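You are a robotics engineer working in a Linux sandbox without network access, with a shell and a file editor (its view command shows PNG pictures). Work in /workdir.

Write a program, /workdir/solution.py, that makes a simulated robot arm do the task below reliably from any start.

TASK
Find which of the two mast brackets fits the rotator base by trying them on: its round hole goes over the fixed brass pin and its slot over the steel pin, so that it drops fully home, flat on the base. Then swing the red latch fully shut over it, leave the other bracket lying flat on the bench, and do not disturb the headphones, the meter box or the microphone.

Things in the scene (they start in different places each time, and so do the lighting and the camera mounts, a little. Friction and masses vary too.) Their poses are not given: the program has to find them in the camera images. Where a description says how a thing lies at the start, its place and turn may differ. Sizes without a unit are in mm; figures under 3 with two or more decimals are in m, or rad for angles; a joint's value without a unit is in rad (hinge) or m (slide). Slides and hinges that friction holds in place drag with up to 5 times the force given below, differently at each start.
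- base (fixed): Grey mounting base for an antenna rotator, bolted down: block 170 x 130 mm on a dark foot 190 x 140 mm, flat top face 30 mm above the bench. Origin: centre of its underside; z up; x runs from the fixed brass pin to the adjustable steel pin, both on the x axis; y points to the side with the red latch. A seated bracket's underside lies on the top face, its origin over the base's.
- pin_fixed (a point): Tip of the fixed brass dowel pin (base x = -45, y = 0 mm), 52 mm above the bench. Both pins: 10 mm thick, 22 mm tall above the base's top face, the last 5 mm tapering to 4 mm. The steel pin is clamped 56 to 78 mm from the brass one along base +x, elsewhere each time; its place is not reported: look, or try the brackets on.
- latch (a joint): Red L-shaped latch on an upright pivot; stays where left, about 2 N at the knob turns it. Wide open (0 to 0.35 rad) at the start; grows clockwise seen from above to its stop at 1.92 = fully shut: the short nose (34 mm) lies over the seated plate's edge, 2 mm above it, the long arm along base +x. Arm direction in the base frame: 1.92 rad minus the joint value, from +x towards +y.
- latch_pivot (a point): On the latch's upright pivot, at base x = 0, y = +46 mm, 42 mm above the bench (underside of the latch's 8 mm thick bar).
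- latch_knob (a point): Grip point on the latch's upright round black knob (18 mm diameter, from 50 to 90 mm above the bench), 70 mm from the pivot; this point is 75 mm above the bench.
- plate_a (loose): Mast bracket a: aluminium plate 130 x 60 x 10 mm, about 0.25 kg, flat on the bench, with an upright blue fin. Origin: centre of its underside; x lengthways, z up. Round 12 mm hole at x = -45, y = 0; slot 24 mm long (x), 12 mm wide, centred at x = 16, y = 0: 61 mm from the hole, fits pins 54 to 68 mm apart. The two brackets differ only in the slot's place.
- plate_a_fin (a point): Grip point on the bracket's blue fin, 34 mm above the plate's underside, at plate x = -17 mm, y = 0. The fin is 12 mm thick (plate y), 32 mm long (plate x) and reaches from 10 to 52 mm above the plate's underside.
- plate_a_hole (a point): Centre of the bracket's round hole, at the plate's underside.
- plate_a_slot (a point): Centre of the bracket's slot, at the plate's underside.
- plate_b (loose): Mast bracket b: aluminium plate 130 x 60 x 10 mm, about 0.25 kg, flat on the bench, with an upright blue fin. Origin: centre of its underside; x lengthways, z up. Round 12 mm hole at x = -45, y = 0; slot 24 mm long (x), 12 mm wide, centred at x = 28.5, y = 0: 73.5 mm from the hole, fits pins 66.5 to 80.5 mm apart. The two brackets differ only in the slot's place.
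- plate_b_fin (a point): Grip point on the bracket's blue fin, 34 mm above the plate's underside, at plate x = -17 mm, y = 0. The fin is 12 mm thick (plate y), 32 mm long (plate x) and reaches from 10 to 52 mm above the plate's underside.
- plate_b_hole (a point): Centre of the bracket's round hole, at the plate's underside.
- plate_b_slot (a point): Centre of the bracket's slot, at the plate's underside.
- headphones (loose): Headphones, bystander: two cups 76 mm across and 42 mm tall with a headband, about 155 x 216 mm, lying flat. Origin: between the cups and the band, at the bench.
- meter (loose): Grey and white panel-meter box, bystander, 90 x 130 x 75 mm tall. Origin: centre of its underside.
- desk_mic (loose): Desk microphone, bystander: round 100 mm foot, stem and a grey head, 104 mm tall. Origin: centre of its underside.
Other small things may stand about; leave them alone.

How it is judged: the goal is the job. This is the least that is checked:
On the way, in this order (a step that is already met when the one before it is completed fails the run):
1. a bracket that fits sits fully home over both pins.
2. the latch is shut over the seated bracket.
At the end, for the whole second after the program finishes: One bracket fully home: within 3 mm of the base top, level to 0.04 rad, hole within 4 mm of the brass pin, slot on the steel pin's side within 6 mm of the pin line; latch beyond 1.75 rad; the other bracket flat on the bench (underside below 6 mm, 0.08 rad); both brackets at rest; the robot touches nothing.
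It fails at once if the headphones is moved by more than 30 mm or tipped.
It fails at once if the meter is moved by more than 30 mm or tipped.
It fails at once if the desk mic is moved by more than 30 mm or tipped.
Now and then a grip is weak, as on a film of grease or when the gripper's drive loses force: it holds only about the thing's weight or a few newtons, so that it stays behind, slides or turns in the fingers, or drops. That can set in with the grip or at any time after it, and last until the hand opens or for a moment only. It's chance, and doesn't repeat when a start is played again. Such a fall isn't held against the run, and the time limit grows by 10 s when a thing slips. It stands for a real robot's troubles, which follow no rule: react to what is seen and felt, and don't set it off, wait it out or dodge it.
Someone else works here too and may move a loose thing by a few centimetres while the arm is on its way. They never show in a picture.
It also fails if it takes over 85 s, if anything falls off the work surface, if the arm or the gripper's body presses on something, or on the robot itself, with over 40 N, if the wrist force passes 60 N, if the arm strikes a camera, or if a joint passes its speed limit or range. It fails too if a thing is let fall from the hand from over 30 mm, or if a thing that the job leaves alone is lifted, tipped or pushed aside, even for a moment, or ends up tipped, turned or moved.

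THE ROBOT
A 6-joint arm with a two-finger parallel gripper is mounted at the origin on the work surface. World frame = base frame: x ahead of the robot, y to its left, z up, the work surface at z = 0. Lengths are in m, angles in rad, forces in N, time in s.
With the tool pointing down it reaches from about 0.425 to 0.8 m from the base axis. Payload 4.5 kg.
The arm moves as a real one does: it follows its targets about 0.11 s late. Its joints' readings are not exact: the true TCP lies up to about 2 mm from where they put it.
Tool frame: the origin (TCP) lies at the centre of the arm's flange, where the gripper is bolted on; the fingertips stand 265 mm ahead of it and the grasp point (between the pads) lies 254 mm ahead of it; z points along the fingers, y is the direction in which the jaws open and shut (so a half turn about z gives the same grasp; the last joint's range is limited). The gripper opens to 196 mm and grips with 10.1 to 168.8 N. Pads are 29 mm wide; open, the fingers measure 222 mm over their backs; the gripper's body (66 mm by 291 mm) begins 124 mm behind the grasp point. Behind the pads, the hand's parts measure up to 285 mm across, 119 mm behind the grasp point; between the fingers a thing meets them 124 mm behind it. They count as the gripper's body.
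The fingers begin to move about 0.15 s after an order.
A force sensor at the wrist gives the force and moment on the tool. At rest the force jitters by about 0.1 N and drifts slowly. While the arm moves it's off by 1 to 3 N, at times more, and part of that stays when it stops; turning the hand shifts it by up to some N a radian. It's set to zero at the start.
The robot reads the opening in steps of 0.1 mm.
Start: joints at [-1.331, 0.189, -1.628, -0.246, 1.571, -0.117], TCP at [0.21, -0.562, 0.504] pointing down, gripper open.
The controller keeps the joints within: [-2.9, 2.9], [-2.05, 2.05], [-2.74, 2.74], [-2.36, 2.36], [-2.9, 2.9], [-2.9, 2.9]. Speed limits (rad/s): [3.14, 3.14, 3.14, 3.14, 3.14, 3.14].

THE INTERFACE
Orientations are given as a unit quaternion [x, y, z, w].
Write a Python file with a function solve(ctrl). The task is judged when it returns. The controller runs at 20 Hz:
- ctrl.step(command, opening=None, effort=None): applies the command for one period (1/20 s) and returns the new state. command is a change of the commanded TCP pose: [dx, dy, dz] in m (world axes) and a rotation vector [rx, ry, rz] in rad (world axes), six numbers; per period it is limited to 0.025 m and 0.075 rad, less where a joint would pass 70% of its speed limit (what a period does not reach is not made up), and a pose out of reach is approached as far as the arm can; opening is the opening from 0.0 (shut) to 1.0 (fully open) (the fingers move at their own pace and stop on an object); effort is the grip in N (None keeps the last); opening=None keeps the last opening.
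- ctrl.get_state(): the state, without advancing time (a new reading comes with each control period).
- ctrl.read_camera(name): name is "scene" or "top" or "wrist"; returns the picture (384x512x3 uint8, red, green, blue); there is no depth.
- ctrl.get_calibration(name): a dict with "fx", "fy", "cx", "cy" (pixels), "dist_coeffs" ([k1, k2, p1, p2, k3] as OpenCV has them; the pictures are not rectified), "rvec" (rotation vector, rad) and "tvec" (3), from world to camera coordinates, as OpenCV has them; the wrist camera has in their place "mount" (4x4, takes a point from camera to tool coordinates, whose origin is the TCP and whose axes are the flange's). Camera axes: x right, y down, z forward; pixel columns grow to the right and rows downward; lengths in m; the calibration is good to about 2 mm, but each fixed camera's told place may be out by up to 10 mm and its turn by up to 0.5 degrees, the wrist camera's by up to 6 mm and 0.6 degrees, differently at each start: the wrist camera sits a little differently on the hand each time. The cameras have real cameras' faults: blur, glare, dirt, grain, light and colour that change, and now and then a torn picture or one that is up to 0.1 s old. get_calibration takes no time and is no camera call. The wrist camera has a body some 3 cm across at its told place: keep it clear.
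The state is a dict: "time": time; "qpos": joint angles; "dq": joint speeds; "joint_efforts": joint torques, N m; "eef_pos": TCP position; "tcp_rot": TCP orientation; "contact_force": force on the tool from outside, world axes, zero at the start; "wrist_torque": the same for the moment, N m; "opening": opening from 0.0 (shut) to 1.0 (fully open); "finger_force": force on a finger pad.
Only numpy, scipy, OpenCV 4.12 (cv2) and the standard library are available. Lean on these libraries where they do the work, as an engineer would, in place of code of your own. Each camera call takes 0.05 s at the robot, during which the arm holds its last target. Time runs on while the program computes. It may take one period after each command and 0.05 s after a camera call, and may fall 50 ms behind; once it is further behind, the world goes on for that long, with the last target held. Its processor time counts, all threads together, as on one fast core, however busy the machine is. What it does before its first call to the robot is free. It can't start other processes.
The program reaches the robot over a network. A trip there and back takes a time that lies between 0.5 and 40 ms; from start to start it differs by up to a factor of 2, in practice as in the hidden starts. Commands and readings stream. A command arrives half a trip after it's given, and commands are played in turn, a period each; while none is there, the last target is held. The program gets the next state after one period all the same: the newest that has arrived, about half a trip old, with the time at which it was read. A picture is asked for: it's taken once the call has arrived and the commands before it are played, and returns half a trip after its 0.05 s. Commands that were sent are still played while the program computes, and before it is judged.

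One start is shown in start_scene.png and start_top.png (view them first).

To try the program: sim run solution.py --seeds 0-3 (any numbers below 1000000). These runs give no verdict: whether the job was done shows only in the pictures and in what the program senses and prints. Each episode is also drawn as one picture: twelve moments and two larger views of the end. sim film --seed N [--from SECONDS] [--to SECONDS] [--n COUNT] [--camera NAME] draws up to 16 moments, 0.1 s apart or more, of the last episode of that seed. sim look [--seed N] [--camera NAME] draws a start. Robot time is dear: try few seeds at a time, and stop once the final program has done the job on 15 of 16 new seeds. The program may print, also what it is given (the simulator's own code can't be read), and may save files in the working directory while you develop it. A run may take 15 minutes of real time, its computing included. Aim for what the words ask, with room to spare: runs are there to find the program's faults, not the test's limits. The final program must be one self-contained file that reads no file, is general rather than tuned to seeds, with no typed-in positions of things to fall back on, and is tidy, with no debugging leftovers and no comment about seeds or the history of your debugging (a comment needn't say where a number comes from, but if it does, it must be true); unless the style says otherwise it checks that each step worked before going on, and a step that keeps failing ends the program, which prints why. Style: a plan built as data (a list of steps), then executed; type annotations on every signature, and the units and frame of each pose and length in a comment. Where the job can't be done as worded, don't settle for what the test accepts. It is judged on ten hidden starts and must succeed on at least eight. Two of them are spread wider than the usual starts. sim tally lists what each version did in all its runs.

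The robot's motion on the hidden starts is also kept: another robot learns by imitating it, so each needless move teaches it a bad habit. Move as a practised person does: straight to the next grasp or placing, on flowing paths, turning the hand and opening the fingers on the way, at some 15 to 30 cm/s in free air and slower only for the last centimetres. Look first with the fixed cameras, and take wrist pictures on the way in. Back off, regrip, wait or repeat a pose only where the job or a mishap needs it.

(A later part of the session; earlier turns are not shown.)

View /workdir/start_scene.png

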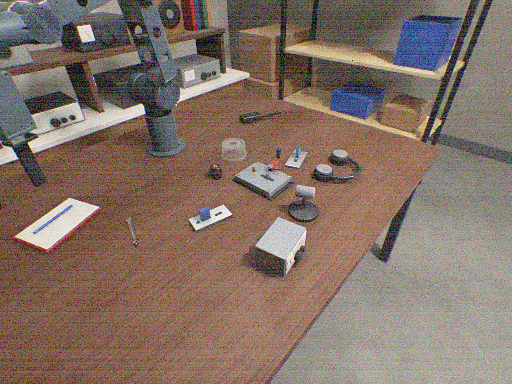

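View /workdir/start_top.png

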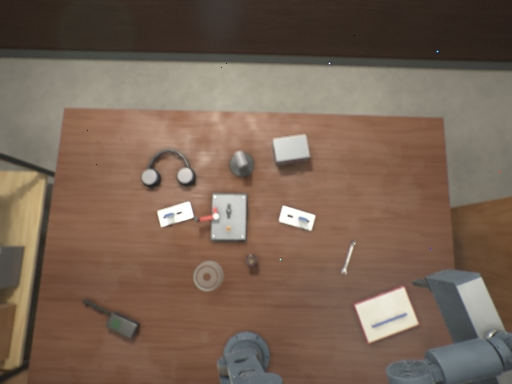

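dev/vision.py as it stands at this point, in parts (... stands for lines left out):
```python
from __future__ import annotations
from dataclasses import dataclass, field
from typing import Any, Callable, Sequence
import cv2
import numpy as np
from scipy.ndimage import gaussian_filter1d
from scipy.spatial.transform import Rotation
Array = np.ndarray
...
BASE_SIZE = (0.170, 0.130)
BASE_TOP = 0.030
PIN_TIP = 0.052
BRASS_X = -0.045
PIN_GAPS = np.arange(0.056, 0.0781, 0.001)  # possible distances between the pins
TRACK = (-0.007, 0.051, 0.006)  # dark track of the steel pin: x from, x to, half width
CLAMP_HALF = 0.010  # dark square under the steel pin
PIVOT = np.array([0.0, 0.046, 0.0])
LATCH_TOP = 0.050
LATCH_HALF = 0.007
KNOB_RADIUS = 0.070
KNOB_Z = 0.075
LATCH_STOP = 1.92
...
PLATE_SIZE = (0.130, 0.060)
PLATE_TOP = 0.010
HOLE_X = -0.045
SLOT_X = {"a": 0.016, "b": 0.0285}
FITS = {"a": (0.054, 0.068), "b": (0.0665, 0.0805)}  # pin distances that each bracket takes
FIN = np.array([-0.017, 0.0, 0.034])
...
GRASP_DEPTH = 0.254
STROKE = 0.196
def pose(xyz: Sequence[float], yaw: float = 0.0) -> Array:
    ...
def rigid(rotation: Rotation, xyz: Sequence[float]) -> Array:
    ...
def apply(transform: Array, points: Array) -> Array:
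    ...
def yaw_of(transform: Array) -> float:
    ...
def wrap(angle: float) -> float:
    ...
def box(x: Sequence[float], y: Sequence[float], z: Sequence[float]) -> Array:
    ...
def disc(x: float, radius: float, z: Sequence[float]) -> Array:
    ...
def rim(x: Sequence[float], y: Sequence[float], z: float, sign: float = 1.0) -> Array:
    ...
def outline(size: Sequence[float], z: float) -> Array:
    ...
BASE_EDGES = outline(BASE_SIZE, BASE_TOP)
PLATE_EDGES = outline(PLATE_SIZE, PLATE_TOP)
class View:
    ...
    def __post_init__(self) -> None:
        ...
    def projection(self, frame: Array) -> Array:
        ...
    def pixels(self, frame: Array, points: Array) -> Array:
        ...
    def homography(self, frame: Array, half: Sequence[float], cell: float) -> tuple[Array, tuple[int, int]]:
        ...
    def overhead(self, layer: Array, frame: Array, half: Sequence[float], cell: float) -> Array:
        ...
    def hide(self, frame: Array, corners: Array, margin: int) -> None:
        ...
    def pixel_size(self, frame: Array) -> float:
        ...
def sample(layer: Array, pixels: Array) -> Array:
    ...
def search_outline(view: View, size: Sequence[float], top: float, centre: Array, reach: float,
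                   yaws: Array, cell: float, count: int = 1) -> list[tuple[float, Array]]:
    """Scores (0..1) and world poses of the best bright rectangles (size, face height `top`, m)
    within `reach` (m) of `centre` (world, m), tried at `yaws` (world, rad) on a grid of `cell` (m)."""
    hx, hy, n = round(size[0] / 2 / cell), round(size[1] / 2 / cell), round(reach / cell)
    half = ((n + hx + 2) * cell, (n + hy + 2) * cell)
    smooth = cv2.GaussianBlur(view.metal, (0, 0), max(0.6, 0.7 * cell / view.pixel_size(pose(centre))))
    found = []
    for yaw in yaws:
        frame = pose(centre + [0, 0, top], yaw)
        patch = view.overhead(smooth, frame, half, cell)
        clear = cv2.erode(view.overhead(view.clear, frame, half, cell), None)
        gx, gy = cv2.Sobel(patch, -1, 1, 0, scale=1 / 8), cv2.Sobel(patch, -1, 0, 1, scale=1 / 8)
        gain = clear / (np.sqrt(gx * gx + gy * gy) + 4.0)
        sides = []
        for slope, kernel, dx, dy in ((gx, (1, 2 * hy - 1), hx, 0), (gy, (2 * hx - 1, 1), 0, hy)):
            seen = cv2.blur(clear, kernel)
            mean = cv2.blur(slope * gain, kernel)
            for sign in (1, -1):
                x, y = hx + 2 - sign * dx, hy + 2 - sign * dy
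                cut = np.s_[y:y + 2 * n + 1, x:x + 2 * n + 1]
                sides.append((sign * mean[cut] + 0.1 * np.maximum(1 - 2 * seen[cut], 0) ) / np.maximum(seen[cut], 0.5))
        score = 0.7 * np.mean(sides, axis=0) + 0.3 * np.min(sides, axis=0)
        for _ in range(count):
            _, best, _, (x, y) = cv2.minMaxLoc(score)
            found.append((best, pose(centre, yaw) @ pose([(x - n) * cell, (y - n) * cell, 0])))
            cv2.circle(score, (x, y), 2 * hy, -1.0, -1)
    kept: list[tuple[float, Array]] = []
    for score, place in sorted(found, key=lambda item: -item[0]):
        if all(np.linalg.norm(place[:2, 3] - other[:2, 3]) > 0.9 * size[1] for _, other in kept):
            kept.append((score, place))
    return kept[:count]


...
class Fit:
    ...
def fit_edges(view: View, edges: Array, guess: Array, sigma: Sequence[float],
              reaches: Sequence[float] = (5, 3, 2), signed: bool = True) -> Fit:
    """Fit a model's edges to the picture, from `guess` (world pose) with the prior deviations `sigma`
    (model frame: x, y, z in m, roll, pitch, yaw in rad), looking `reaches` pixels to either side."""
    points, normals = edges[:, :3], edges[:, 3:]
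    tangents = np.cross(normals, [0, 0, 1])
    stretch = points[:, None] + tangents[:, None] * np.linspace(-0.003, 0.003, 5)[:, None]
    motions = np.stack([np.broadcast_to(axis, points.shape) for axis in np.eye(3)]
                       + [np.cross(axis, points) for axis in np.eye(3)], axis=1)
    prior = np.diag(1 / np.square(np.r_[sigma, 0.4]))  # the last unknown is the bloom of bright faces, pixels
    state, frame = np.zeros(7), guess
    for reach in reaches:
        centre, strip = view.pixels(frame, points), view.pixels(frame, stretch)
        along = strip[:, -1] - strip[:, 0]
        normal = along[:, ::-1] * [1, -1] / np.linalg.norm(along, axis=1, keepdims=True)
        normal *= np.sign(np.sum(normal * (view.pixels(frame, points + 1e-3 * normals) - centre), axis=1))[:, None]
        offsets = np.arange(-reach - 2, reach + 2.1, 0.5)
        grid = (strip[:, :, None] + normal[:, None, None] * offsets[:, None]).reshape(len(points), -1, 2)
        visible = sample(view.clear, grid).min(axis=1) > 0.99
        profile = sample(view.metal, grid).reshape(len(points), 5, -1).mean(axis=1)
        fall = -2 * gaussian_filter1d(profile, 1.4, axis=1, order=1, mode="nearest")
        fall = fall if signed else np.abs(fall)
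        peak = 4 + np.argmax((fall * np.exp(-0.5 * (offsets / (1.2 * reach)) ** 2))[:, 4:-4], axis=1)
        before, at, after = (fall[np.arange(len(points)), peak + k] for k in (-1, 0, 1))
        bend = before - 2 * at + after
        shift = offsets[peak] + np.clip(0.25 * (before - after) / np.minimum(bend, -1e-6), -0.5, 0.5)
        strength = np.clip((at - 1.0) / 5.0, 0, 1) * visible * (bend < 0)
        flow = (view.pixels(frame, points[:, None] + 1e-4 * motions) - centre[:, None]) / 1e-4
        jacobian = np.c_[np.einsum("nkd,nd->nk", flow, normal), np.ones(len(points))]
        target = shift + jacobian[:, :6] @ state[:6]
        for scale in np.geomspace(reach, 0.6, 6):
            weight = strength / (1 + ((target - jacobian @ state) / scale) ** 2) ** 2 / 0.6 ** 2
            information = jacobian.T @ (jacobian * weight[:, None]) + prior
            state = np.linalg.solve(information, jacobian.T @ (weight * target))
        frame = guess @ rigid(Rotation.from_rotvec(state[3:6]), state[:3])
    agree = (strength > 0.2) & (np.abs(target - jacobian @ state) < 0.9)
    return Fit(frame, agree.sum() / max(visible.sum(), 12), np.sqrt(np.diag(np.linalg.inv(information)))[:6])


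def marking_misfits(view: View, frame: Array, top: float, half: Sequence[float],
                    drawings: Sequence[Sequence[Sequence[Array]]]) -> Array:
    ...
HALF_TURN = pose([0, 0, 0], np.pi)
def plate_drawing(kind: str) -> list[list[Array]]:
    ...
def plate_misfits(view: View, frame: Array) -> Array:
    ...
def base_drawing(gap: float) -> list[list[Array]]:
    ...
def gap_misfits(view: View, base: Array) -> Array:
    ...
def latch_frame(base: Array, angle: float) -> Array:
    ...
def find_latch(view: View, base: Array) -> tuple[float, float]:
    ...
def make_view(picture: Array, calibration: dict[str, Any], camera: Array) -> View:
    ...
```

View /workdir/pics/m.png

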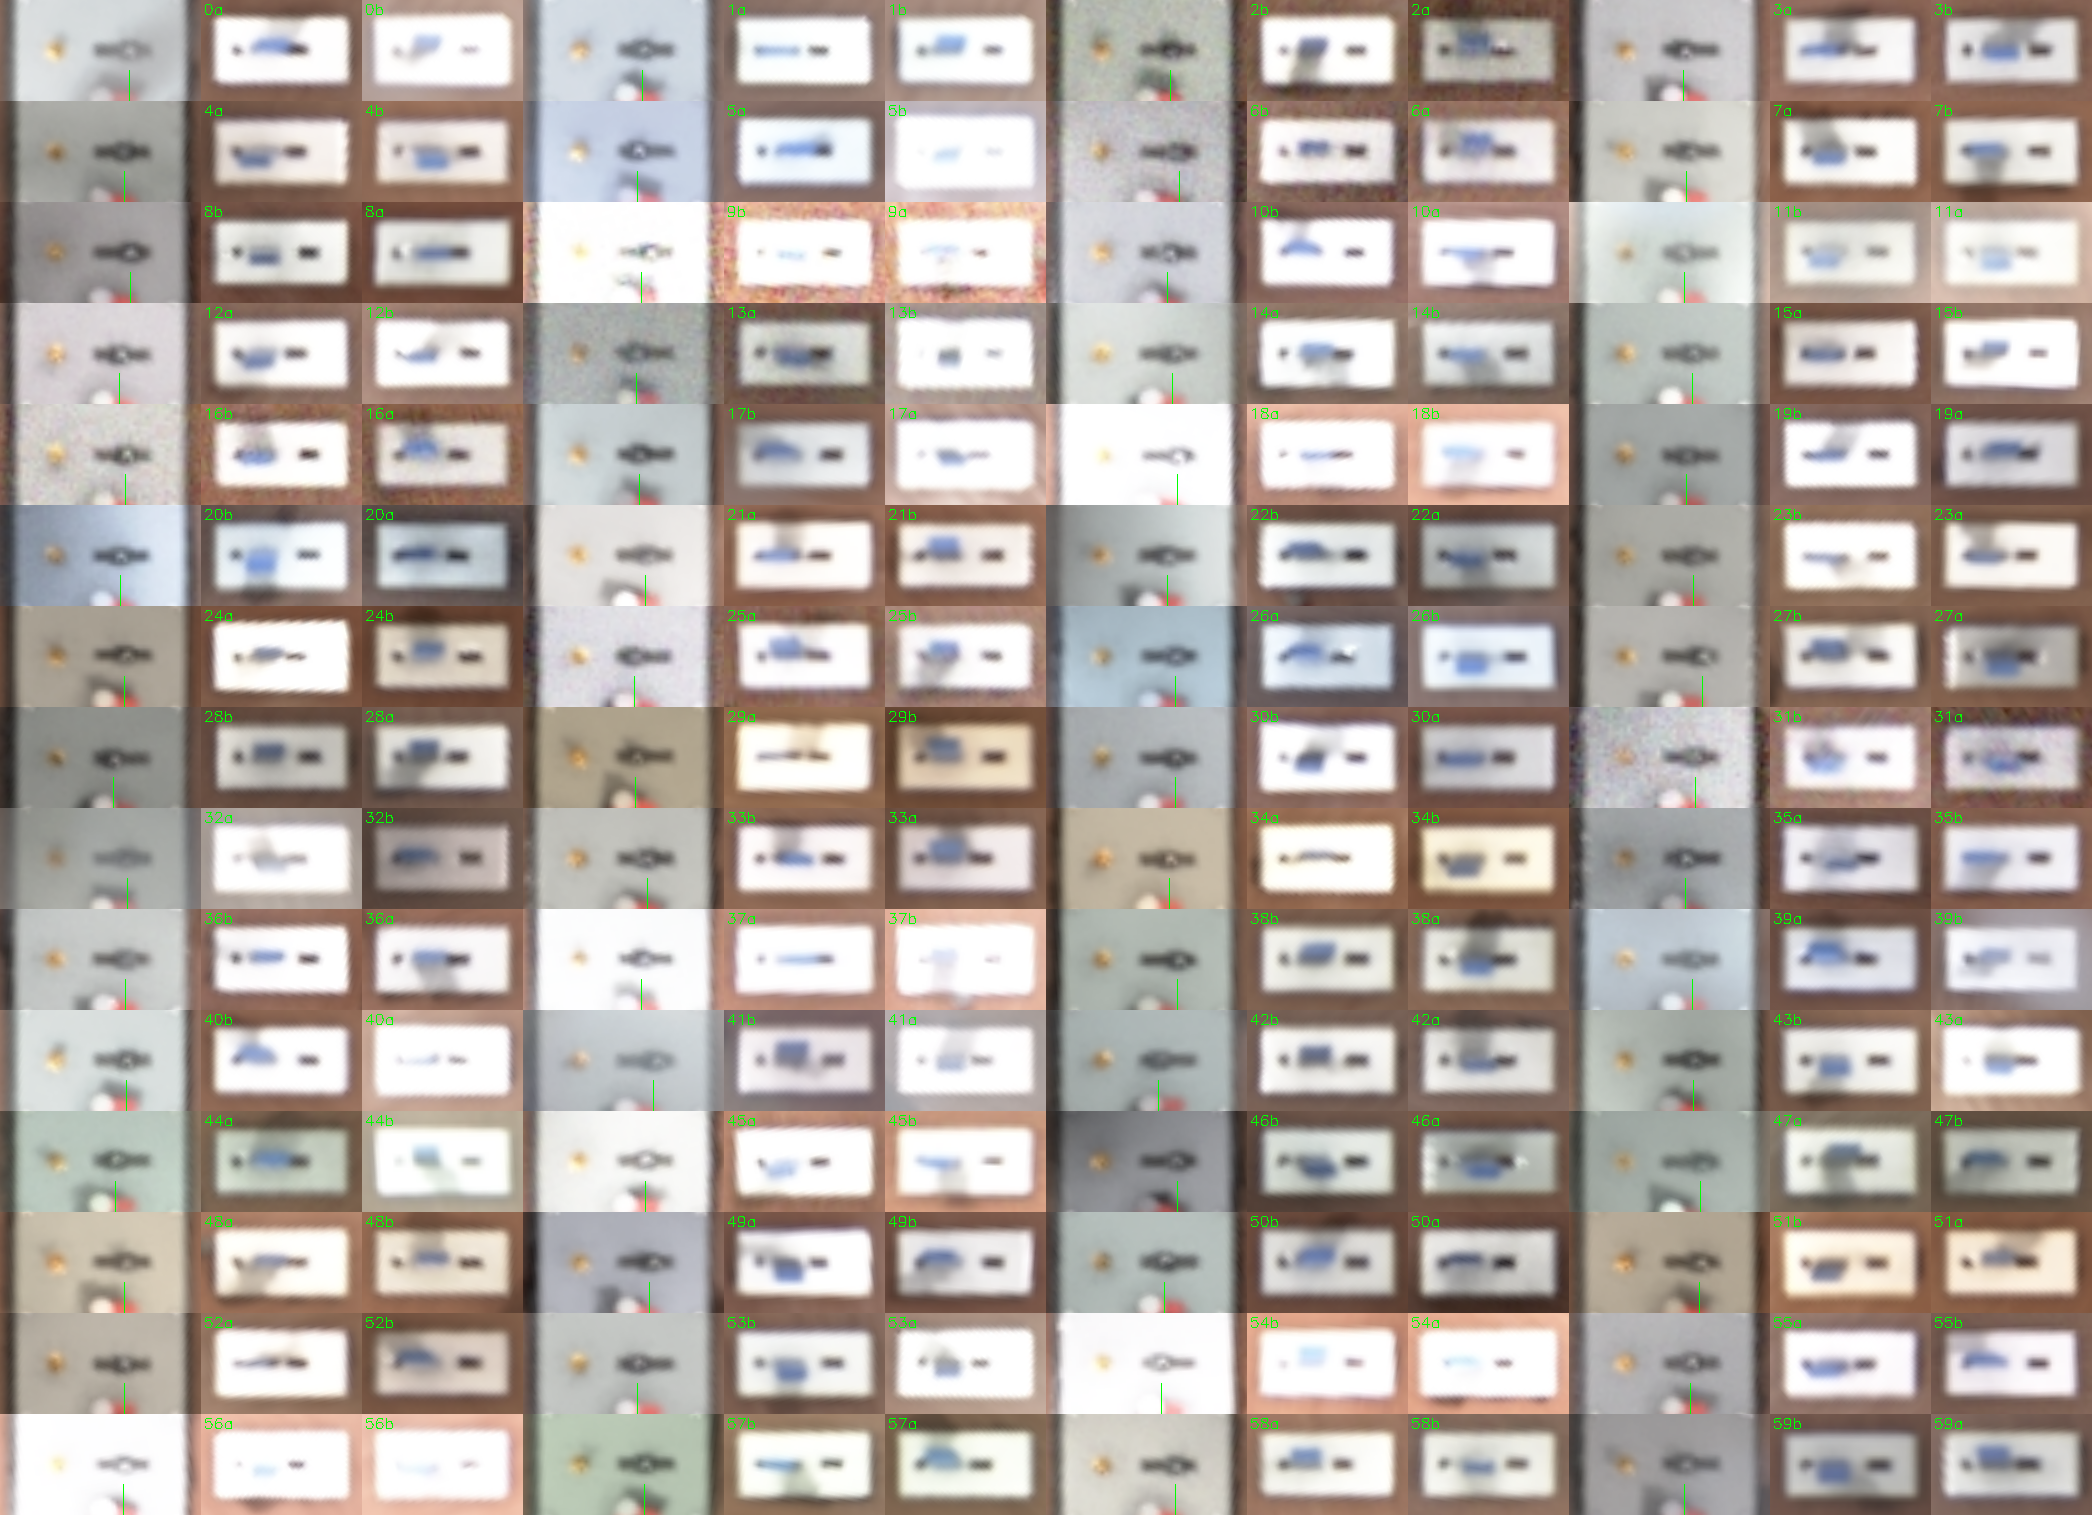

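```bash
cd /workdir; cat > dev/t_wr.py <<'E'
import sys,pickle,time; sys.path.insert(0,'dev')
from vision import *
cal,log,pics=pickle.load(open('data/probe1.pkl','rb'))
def tool(s): return rigid(Rotation.from_quat(s['tcp_rot']),s['eef_pos'])
G={'base':(BASE_SIZE,BASE_TOP,BASE_EDGES,pose([.5,-.01,0],-.39)),'r':(PLATE_SIZE,PLATE_TOP,PLATE_EDGES,pose([.56,-.27,0],-.4)),'l':(PLATE_SIZE,PLATE_TOP,PLATE_EDGES,pose([.47,.36,0],2.5))}
tiles=[]
for i,(n,im,a,b,k) in enumerate(pics):
    if n!='wrist' or i<9: continue
    T=tool(b); t=time.time(); v=make_view(cv2.medianBlur(im,3),cal['wrist'],T@cal['wrist']['mount'])
    h=b['opening']*STROKE/2
    v.hide(T,box((-.036,.036),(-.15,.15),(.08,.137)),10)
    for sg in (1,-1): v.hide(T,np.r_[box((-.015,.015),(sg*h,sg*(h+.013)),[.265]),box((-.015,.015),(sg*h,sg*(h+.016)),[.14])],6)
    vis=(v.rgb*(.6+.4*v.clear[...,None])).astype(np.uint8)
    for name,(sz,top,E,g) in G.items():
        px=v.pixels(g,np.zeros(3))
        if not(0<px[0]<512 and 0<px[1]<300): continue
        sc,p=search_outline(v,sz,top,g[:3,3],.04,yaw_of(g)+np.arange(-.2,.21,.05),.002)[0]
        f=fit_edges(v,E,p,[.005,.005,.01,1e-4,1e-4,.05])
        print(i,name,round(sc,2),(f.frame[:3,3]*1000).round(1),round(yaw_of(f.frame),3),round(f.support,2),(f.spread*1000).round(1)[[0,1,2,5]],'d',((b['eef_pos']-a['eef_pos'])*1000).round(1),round(time.time()-t,3), np.round(find_latch(v,f.frame),2) if name=='base' else '')
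        for q in v.pixels(f.frame,E[:,:3]): cv2.circle(vis,tuple(np.round(q).astype(int)),1,(0,160,0),-1)
    tiles.append(vis[:290,40:470])
tiles+=[tiles[0]*0]*(-len(tiles)%5)
cv2.imwrite('pics/m.png',np.vstack([np.hstack(tiles[i:i+5]) for i in range(0,len(tiles),5)])[...,::-1])
E
OPENBLAS_NUM_THREADS=1 OPENCV_FOR_THREADS_NUM=1 python3 dev/t_wr.py
```

View /workdir/pics/m.png

```text
9 r 0.5 [ 559.1 -251.2    8.1] -0.381 0.72 [0.8 2.4 3.5 6.6] d [10.1 10.  -1.5] 0.029 
10 base 0.2 [489.7 -50.5   0. ] -0.54 0.0 [ 5.  5. 10. 50.] d [11.4 11.6 -1.1] 0.027 [0. 0.]
10 r 0.51 [ 562.  -248.6   12.1] -0.424 0.52 [0.4 1.6 3.4 7.3] d [11.4 11.6 -1.1] 0.048 
11 base 0.32 [498.7 -19.3   2.1] -0.354 0.83 [ 1.   3.9  6.3 14.1] d [ 8.9  8.9 -1.7] 0.024 [0. 0.]
11 r 0.44 [ 561.3 -253.3   14.3] -0.449 0.38 [0.3 1.1 3.5 7.7] d [ 8.9  8.9 -1.7] 0.045 
12 base 0.34 [497.7   2.8   3.3] -0.354 1.0 [1.3 3.6 6.6 9.1] d [ 6.6  6.6 -1. ] 0.022 [0. 0.]
12 r 0.19 [ 5.663e+02 -2.510e+02  1.000e-01] -0.376 0.42 [1.3 1.2 9.5 6.8] d [ 6.6  6.6 -1. ] 0.043 
13 base 0.34 [495.1  -7.4  -0.8] -0.342 0.78 [1.6 3.2 7.2 5.7] d [ 3.2  3.1 -0.5] 0.024 [0. 0.]
13 r 0.26 [ 558.7 -262.6   14.9] -0.404 0.64 [0.3 0.5 3.3 4.8] d [ 3.2  3.1 -0.5] 0.042 
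14 base 0.34 [494.5 -11.7   7.8] -0.376 1.0 [1.2 2.  3.5 5.9] d [-0. -0. -0.] 0.023 [0. 0.]
14 r 0.43 [ 556.  -264.4    8.3] -0.421 0.81 [0.3 0.3 3.  4.9] d [-0. -0. -0.] 0.042 
15 base 0.34 [494.9 -13.9   6.9] -0.343 0.79 [1.2 2.  3.6 5.4] d [ 0.  0. -0.] 0.023 [0. 0.]
15 r 0.44 [ 556.1 -264.2    8.1] -0.419 0.84 [0.3 0.3 3.  4.9] d [ 0.  0. -0.] 0.042 
16 r 0.31 [ 5.565e+02 -2.671e+02  4.000e-01] -0.421 0.67 [0.6 1.3 9.7 9.5] d [ 0. -0.  0.] 0.018 
17 r 0.32 [ 5.565e+02 -2.671e+02  4.000e-01] -0.42 0.67 [0.6 1.3 9.7 9.4] d [ 0. -0.  0.] 0.018 
18 r 0.3 [ 5.549e+02 -2.610e+02 -2.000e-01] -0.423 0.65 [0.5 1.5 9.6 9.3] d [-1.5  6.6  1.3] 0.017 
19 base 0.31 [502.   -8.7   0.8] -0.384 0.25 [ 2.9  5.   8.7 35.4] d [-3.1 14.1  2.9] 0.021 [0. 0.]
19 r 0.36 [ 554.7 -247.4   33.8] -0.405 1.0 [0.2 0.6 3.4 3.4] d [-3.1 14.1  2.9] 0.043 
20 base 0.31 [ 4.893e+02  2.220e+01 -4.000e-01] -0.372 0.9 [1.6 3.6 6.4 4.7] d [-3.2 14.   2.8] 0.023 [0. 0.]
20 r 0.3 [ 553.  -253.1    4.8] -0.398 0.52 [0.3 0.8 2.5 4.2] d [-3.2 14.   2.8] 0.047 
21 base 0.36 [500.3  15.1   4.1] -0.532 0.24 [0.7 0.6 2.8 6.5] d [-2.7 11.5  2.3] 0.022 [0.96 4.31]
21 r 0.39 [ 551.7 -242.    21.1] -0.386 0.71 [0.3 0.8 1.8 4.8] d [-2.7 11.5  2.3] 0.044 
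22 base 0.48 [501.   -6.7   7.3] -0.382 0.87 [0.4 0.2 2.2 3.9] d [-1.1  4.9  1. ] 0.024 [0.4  9.46]
22 r 0.33 [ 557.7 -247.9   20.1] -0.422 0.66 [0.7 2.3 4.3 6.1] d [-1.1  4.9  1. ] 0.046 
23 base 0.47 [502.  -11.6   3.4] -0.387 0.95 [0.4 0.2 2.2 3.7] d [-0.  0.  0.] 0.023 [ 0.4  11.55]
23 r 0.53 [ 557.3 -258.4    9.3] -0.422 0.93 [0.5 2.4 4.2 4.7] d [-0.  0.  0.] 0.044 
24 base 0.47 [501.9 -11.6   3.4] -0.386 0.95 [0.4 0.2 2.2 3.7] d [-0.  0.  0.] 0.024 [ 0.4  12.03]
24 r 0.53 [ 557.4 -258.3    9.3] -0.422 0.93 [0.5 2.4 4.2 4.7] d [-0.  0.  0.] 0.045 
25 base 0.48 [494.   -8.7   1.9] -0.386 0.88 [0.3 0.2 1.8 3.1] d [-0.  -0.  -0.1] 0.025 [0.38 6.01]
25 r 0.45 [ 555.8 -262.2    1.4] -0.421 1.0 [0.7 3.7 6.8 6.6] d [-0.  -0.  -0.1] 0.046 
26 base 0.48 [494.1  -8.7   2. ] -0.386 0.88 [0.3 0.2 1.8 3.1] d [-0.  -0.  -0.1] 0.024 [0.38 5.85]
26 r 0.45 [ 555.8 -262.2    1.4] -0.42 1.0 [0.7 3.7 6.8 6.6] d [-0.  -0.  -0.1] 0.047 
27 base 0.5 [496.3 -11.8   2.8] -0.386 0.93 [0.2 0.4 1.7 2.5] d [0.  0.  0.1] 0.023 [ 0.42 19.28]
28 base 0.5 [496.2 -11.8   2.8] -0.386 0.96 [0.2 0.4 1.7 2.5] d [0. 0. 0.] 0.021 [ 0.42 18.34]
29 base 0.49 [496.7  -5.5   3.7] -0.366 0.88 [0.2 0.5 1.7 3.1] d [-0.1  5.2  0.2] 0.021 [ 0.44 16.57]
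30 base 0.4 [495.6   5.8  13.8] -0.358 0.81 [0.3 0.6 1.8 3.4] d [-0.6 10.5  0. ] 0.021 [ 0.52 10.  ]
31 base 0.25 [467.5  24.8   1.9] -0.249 0.33 [ 2.4  2.3  8.7 35.1] d [-0.5 13.7  0. ] 0.021 [0.08 1.21]
32 l 0.47 [454.4 360.5  24.8] 2.607 0.96 [0.3 1.  4.1 5.1] d [-0.6 16.7  0. ] 0.022 
33 l 0.39 [458.4 364.3  20.4] 2.599 0.98 [0.2 0.3 1.8 3. ] d [-0.5 13.3  0. ] 0.02 
34 l 0.49 [463.8 362.5  22.7] 2.585 1.0 [0.3 0.3 4.3 3.1] d [-0.4  9.7  0. ] 0.019 
35 l 0.49 [466.2 358.3  18. ] 2.566 1.0 [0.4 0.2 4.5 6.2] d [-0.1  3.9 -0.1] 0.019 
36 l 0.51 [466.8 354.6  13.9] 2.556 1.0 [0.5 0.2 4.6 6.5] d [ 0.  0. -0.] 0.019 
37 l 0.51 [466.8 354.6  13.8] 2.556 1.0 [0.5 0.2 4.6 6.5] d [-0.  0. -0.] 0.017 
38 l 0.51 [467.3 354.9  10.5] 2.556 1.0 [0.4 0.3 3.3 6.8] d [-0. -0. -0.] 0.023 
39 l 0.51 [467.3 354.9  10.7] 2.556 1.0 [0.4 0.3 3.3 6.8] d [-0. -0. -0.] 0.022
```

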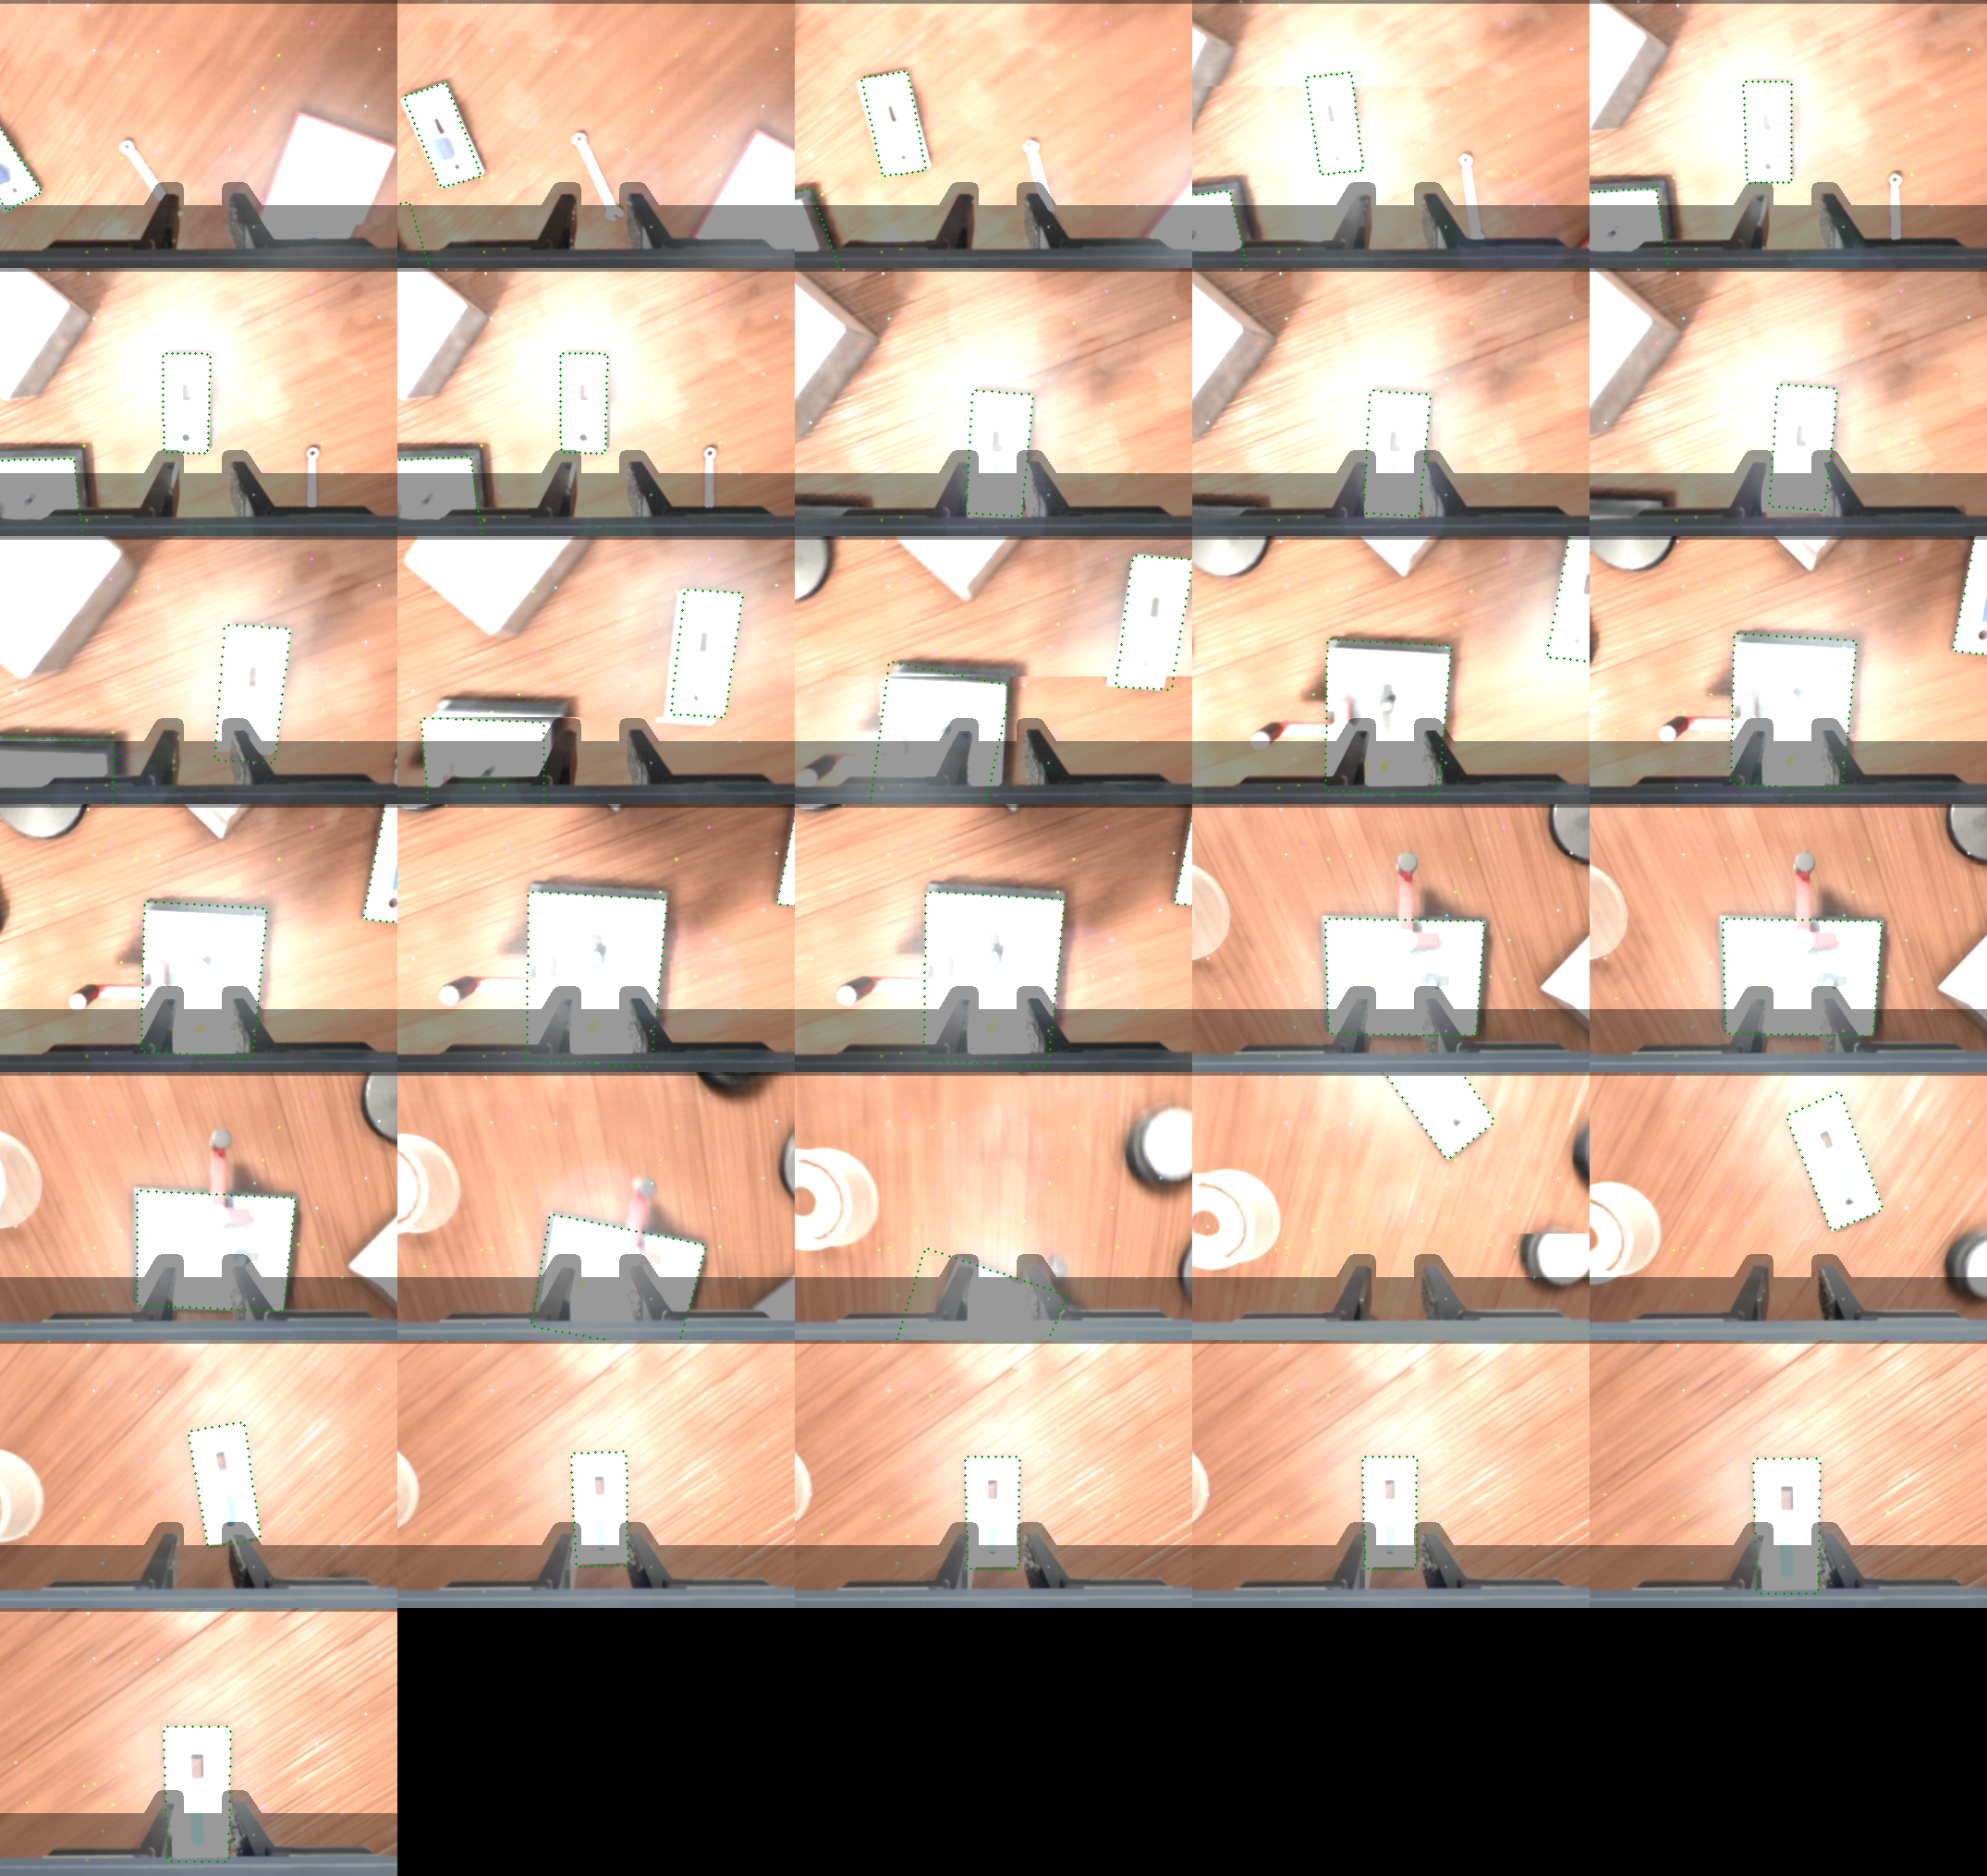

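```bash
cd /workdir; python3 - <<'E'
s=open('dev/vision.py').read()
old=s[s.index("        sides = []\n"):s.index("        for _ in range(count):")]
new='''        sides = []
        for slope, kernel, (ux, uy) in ((gx, (1, 2 * hy - 1), (1, 0)), (gy, (2 * hx - 1, 1), (0, 1))):
            seen = cv2.blur(clear, kernel)
            mean = cv2.blur(slope * gain, kernel) / np.maximum(seen, 0.5)
            for sign in (1, -1):
                x, y = hx + 2 - sign * ux * hx, hy + 2 - sign * uy * hy
                edge = sign * mean + 0.4 * np.maximum(1 - 2 * seen, 0)
                # A second step just inside the first shows that the first is a foot's or a shadow's.
                inner = np.max([sign * mean[y + k * uy:y + k * uy + 2 * n + 1, x + k * ux:x + k * ux + 2 * n + 1]
                                for k in sign * inside], axis=0)
                sides.append(edge[y:y + 2 * n + 1, x:x + 2 * n + 1] - np.maximum(inner - 0.35, 0))
        score = 0.7 * np.mean(sides, axis=0) + 0.3 * np.min(sides, axis=0)
'''
s=s.replace(old,new).replace("    found = []\n","    first = max(0.006, 3 * view.pixel_size(pose(centre)))\n    inside = np.arange(round(first / cell), round(max(first, 0.013) / cell) + 1)\n    found = []\n")
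s=s.replace("np.r_[sigma, 0.4]","np.r_[sigma, 0.7]")
open('dev/vision.py','w').write(s)
s=open('dev/t_wr.py').read()
s=s.replace("T=tool(b)","T=tool(a)").replace("box((-.036,.036),(-.15,.15),(.08,.137)),10","box((-.033,.033),(-.15,.15),(.08,.124)),12")
open('dev/t_wr.py','w').write(s)
E
export OPENBLAS_NUM_THREADS=1 OPENCV_FOR_THREADS_NUM=1; python3 dev/t_wr.py | cut -c1-100; python3 dev/t_top.py | cut -c1-75 | awk 'NR%3==0'
```

```text
9 r 0.46 [ 554.1 -266.1    8.5] -0.407 0.72 [0.7 3.  4.2 6. ] d [10.1 10.  -1.5] 0.096 
10 base 0.42 [513.9 -21.8   1.2] -0.587 0.33 [ 2.8  4.3  5.8 37. ] d [11.4 11.6 -1.1] 0.057 [0. 0.]
10 r 0.5 [ 555.2 -262.7   10.9] -0.414 0.38 [ 0.5  2.   4.9 10.8] d [11.4 11.6 -1.1] 0.11 
11 base 0.5 [495.2  -9.5   2.1] -0.385 0.92 [ 1.3  4.   6.1 15.6] d [ 8.9  8.9 -1.7] 0.058 [0. 0.]
11 r 0.42 [ 555.8 -263.8    8.8] -0.351 0.56 [0.4 1.4 4.4 7.3] d [ 8.9  8.9 -1.7] 0.114 
12 base 0.52 [496.5  -2.4   0.9] -0.372 1.0 [1.4 3.6 6.6 9. ] d [ 6.6  6.6 -1. ] 0.054 [0. 0.]
12 r 0.2 [ 5.605e+02 -2.591e+02  2.000e-01] -0.393 0.44 [1.4 1.4 9.5 6.8] d [ 6.6  6.6 -1. ] 0.098 
13 base 0.51 [494.1 -12.    7.8] -0.366 0.91 [1.5 2.5 4.3 7.2] d [ 3.2  3.1 -0.5] 0.048 [0. 0.]
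13 r 0.26 [ 555.6 -265.8   13.1] -0.413 0.64 [0.4 0.7 4.9 4.9] d [ 3.2  3.1 -0.5] 0.095 
14 base 0.53 [494.2  -9.6   5.5] -0.378 1.0 [1.6 2.3 4.  5.7] d [-0. -0. -0.] 0.049 [1.78 0.  ]
14 r 0.43 [ 555.9 -263.9    3.7] -0.419 0.84 [0.3 0.3 3.3 4.7] d [-0. -0. -0.] 0.1 
15 base 0.52 [494.1  -9.7   5.5] -0.376 1.0 [1.6 2.3 4.  5.5] d [ 0.  0. -0.] 0.05 [1.8  1.29]
15 r 0.44 [ 555.9 -263.8    3.8] -0.417 0.84 [0.3 0.3 3.2 4.7] d [ 0.  0. -0.] 0.102 
16 r 0.37 [ 556.8 -266.6    3.8] -0.422 0.67 [0.8 1.2 8.7 9.3] d [ 0. -0.  0.] 0.046 
17 r 0.37 [ 5.565e+02 -2.671e+02  4.000e-01] -0.42 0.67 [0.8 1.4 9.7 9.4] d [ 0. -0.  0.] 0.042 
18 r 0.34 [ 5.564e+02 -2.675e+02 -5.000e-01] -0.423 0.65 [0.7 1.6 9.6 9.3] d [-1.5  6.6  1.3] 0.045 
19 base 0.47 [496.4 -10.6   1.7] -0.377 0.94 [2.  3.9 5.3 4.7] d [-3.1 14.1  2.9] 0.056 [0. 0.]
19 r 0.43 [ 557.1 -262.4   25.1] -0.406 0.97 [0.3 0.9 5.3 3. ] d [-3.1 14.1  2.9] 0.099 
20 base 0.48 [492.8   5.9   0.6] -0.373 0.95 [1.7 3.6 6.4 4.6] d [-3.2 14.   2.8] 0.05 [1.62 2.05]
20 r 0.32 [ 555.1 -257.2   18.3] -0.402 0.94 [0.2 0.6 1.7 2.9] d [-3.2 14.   2.8] 0.102 
21 base 0.46 [ 4.93e+02 -2.00e-01  1.20e+01] -0.381 0.89 [1.  0.6 3.2 4.1] d [-2.7 11.5  2.3] 0.054 
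21 r 0.38 [ 554.1 -259.1    8.9] -0.383 0.56 [0.5 1.4 3.2 4.6] d [-2.7 11.5  2.3] 0.111 
22 base 0.59 [494.4  -8.5   6. ] -0.383 0.95 [0.7 0.2 3.5 3.4] d [-1.1  4.9  1. ] 0.054 [ 1.08 15.28
22 r 0.4 [ 557.9 -257.    11.9] -0.425 0.67 [0.8 3.  5.4 5.9] d [-1.1  4.9  1. ] 0.11 
23 base 0.56 [494.3  -8.8   3.1] -0.382 0.9 [0.6 0.2 3.6 3.5] d [-0.  0.  0.] 0.057 [ 0.48 10.49]
23 r 0.63 [ 556.8 -260.6    5.4] -0.422 0.93 [0.6 3.1 5.3 4.7] d [-0.  0.  0.] 0.109 
24 base 0.56 [494.4  -8.8   3.1] -0.382 0.9 [0.6 0.2 3.6 3.5] d [-0.  0.  0.] 0.054 [ 0.48 10.87]
24 r 0.63 [ 556.8 -260.6    5.4] -0.423 0.93 [0.6 3.1 5.3 4.7] d [-0.  0.  0.] 0.102 
25 base 0.58 [494.1  -8.6   1.9] -0.388 0.91 [0.4 0.2 2.9 2.9] d [-0.  -0.  -0.1] 0.057 [0.38 5.91]
25 r 0.58 [ 555.8 -262.2    1.4] -0.421 1.0 [0.8 3.7 6.8 6.6] d [-0.  -0.  -0.1] 0.113 
26 base 0.58 [494.1  -8.6   1.9] -0.388 0.91 [0.4 0.2 2.9 2.8] d [-0.  -0.  -0.1] 0.061 [0.38 5.74]
26 r 0.58 [ 555.8 -262.2    1.4] -0.42 1.0 [0.8 3.7 6.8 6.6] d [-0.  -0.  -0.1] 0.117 
27 base 0.59 [496.2 -11.8   2.7] -0.386 0.94 [0.2 0.7 2.8 2.4] d [0.  0.  0.1] 0.056 [ 0.42 19.27]
28 base 0.59 [496.2 -11.9   2.7] -0.386 0.94 [0.2 0.7 2.8 2.4] d [0. 0. 0.] 0.058 [ 0.42 18.28]
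29 base 0.59 [496.6 -10.9   3.5] -0.384 0.89 [0.2 0.8 2.8 2.8] d [-0.1  5.2  0.2] 0.073 [ 0.44 16.57
30 base 0.53 [494.6  -5.6  13.3] -0.396 0.83 [0.4 1.  2.8 3.4] d [-0.6 10.5  0. ] 0.052 [ 0.52 10.25
31 base 0.43 [485.1   0.7   0.7] -0.407 0.42 [ 5.   2.4  9.  27. ] d [-0.5 13.7  0. ] 0.054 [0. 0.]
32 l 0.57 [466.3 346.3  18. ] 2.546 0.96 [0.3 1.5 5.9 5.2] d [-0.6 16.7  0. ] 0.048 
33 l 0.4 [464.2 351.8  18.6] 2.551 0.98 [0.2 0.3 2.  3. ] d [-0.5 13.3  0. ] 0.052 
34 l 0.5 [466.1 353.5  13.7] 2.55 0.98 [0.3 0.4 5.7 3.1] d [-0.4  9.7  0. ] 0.05 
35 l 0.63 [466.9 354.3  12.6] 2.552 1.0 [0.6 0.2 6.6 6.3] d [-0.1  3.9 -0.1] 0.046 
36 l 0.6 [467.1 354.3  10. ] 2.556 1.0 [0.7 0.2 6.6 6.5] d [ 0.  0. -0.] 0.049 
37 l 0.61 [467.1 354.3   9.9] 2.556 1.0 [0.7 0.2 6.6 6.5] d [-0.  0. -0.] 0.048 
38 l 0.62 [467.5 354.8   8.9] 2.556 1.0 [0.6 0.3 5.1 6.8] d [-0. -0. -0.] 0.039 
39 l 0.61 [467.5 354.9   9. ] 2.556 1.0 [0.6 0.3 5.1 6.9] d [-0. -0. -0.] 0.044 
2 t0.84 B [0.83, 0.39, 0.37] P [0.87, 0.8, 0.56, 0.53] sup 0.97 [0.5  0.07]
5 t0.88 B [0.84, 0.32, 0.31] P [0.86, 0.58, 0.5, 0.48] sup 0.97 [ 0.63 -0.0
8 t0.93 B [0.79, 0.34, 0.31] P [0.86, 0.84, 0.54, 0.51] sup 0.96 [0.49 0.04
11 t0.86 B [0.73, 0.41, 0.38] P [0.8, 0.76, 0.48, 0.45] sup 0.96 [0.48 0.01
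14 t0.76 B [0.81, 0.43, 0.31] P [0.86, 0.81, 0.55, 0.46] sup 0.95 [0.65 0.0
17 t0.82 B [0.83, 0.34, 0.3] P [0.77, 0.77, 0.53, 0.5] sup 0.97 [ 0.55 -0.0
20 t0.83 B [0.81, 0.49, 0.35] P [0.87, 0.84, 0.58, 0.49] sup 0.95 [0.55 0.0
23 t0.92 B [0.81, 0.36, 0.33] P [0.87, 0.83, 0.51, 0.5] sup 0.96 [0.55 0.03
26 t0.94 B [0.8, 0.34, 0.3] P [0.83, 0.83, 0.46, 0.46] sup 0.97 [0.6 0. ] y
29 t0.94 B [0.73, 0.27, 0.26] P [0.83, 0.8, 0.52, 0.5] sup 0.96 [ 0.47 -0.1
32 t0.82 B [0.67, 0.37, 0.26] P [0.8, 0.78, 0.43, 0.41] sup 0.93 [0.52 0.1 
35 t0.84 B [0.76, 0.35, 0.33] P [0.85, 0.85, 0.51, 0.45] sup 0.96 [0.55 0.0
38 t0.77 B [0.79, 0.34, 0.3] P [0.82, 0.81, 0.51, 0.47] sup 0.95 [0.54 0.06
41 t0.74 B [0.69, 0.41, 0.36] P [0.81, 0.77, 0.43, 0.43] sup 0.93 [0.52 0.0
44 t0.60 B [0.79, 0.37, 0.36] P [0.81, 0.76, 0.54, 0.49] sup 0.96 [ 0.5  -0
47 t0.56 B [0.73, 0.28, 0.26] P [0.83, 0.79, 0.5, 0.44] sup 0.93 [0.64 0.1 
50 t0.79 B [0.78, 0.31, 0.31] P [0.84, 0.8, 0.48, 0.45] sup 0.97 [ 0.64 -0.
53 t0.87 B [0.79, 0.31, 0.27] P [0.84, 0.83, 0.51, 0.49] sup 0.95 [0.58 0.0
56 t0.90 B [0.84, 0.35, 0.32] P [0.83, 0.82, 0.51, 0.46] sup 0.96 [0.56 0.0
59 t0.87 B [0.72, 0.28, 0.26] P [0.8, 0.77, 0.49, 0.47] sup 0.96 [0.57 0.
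```

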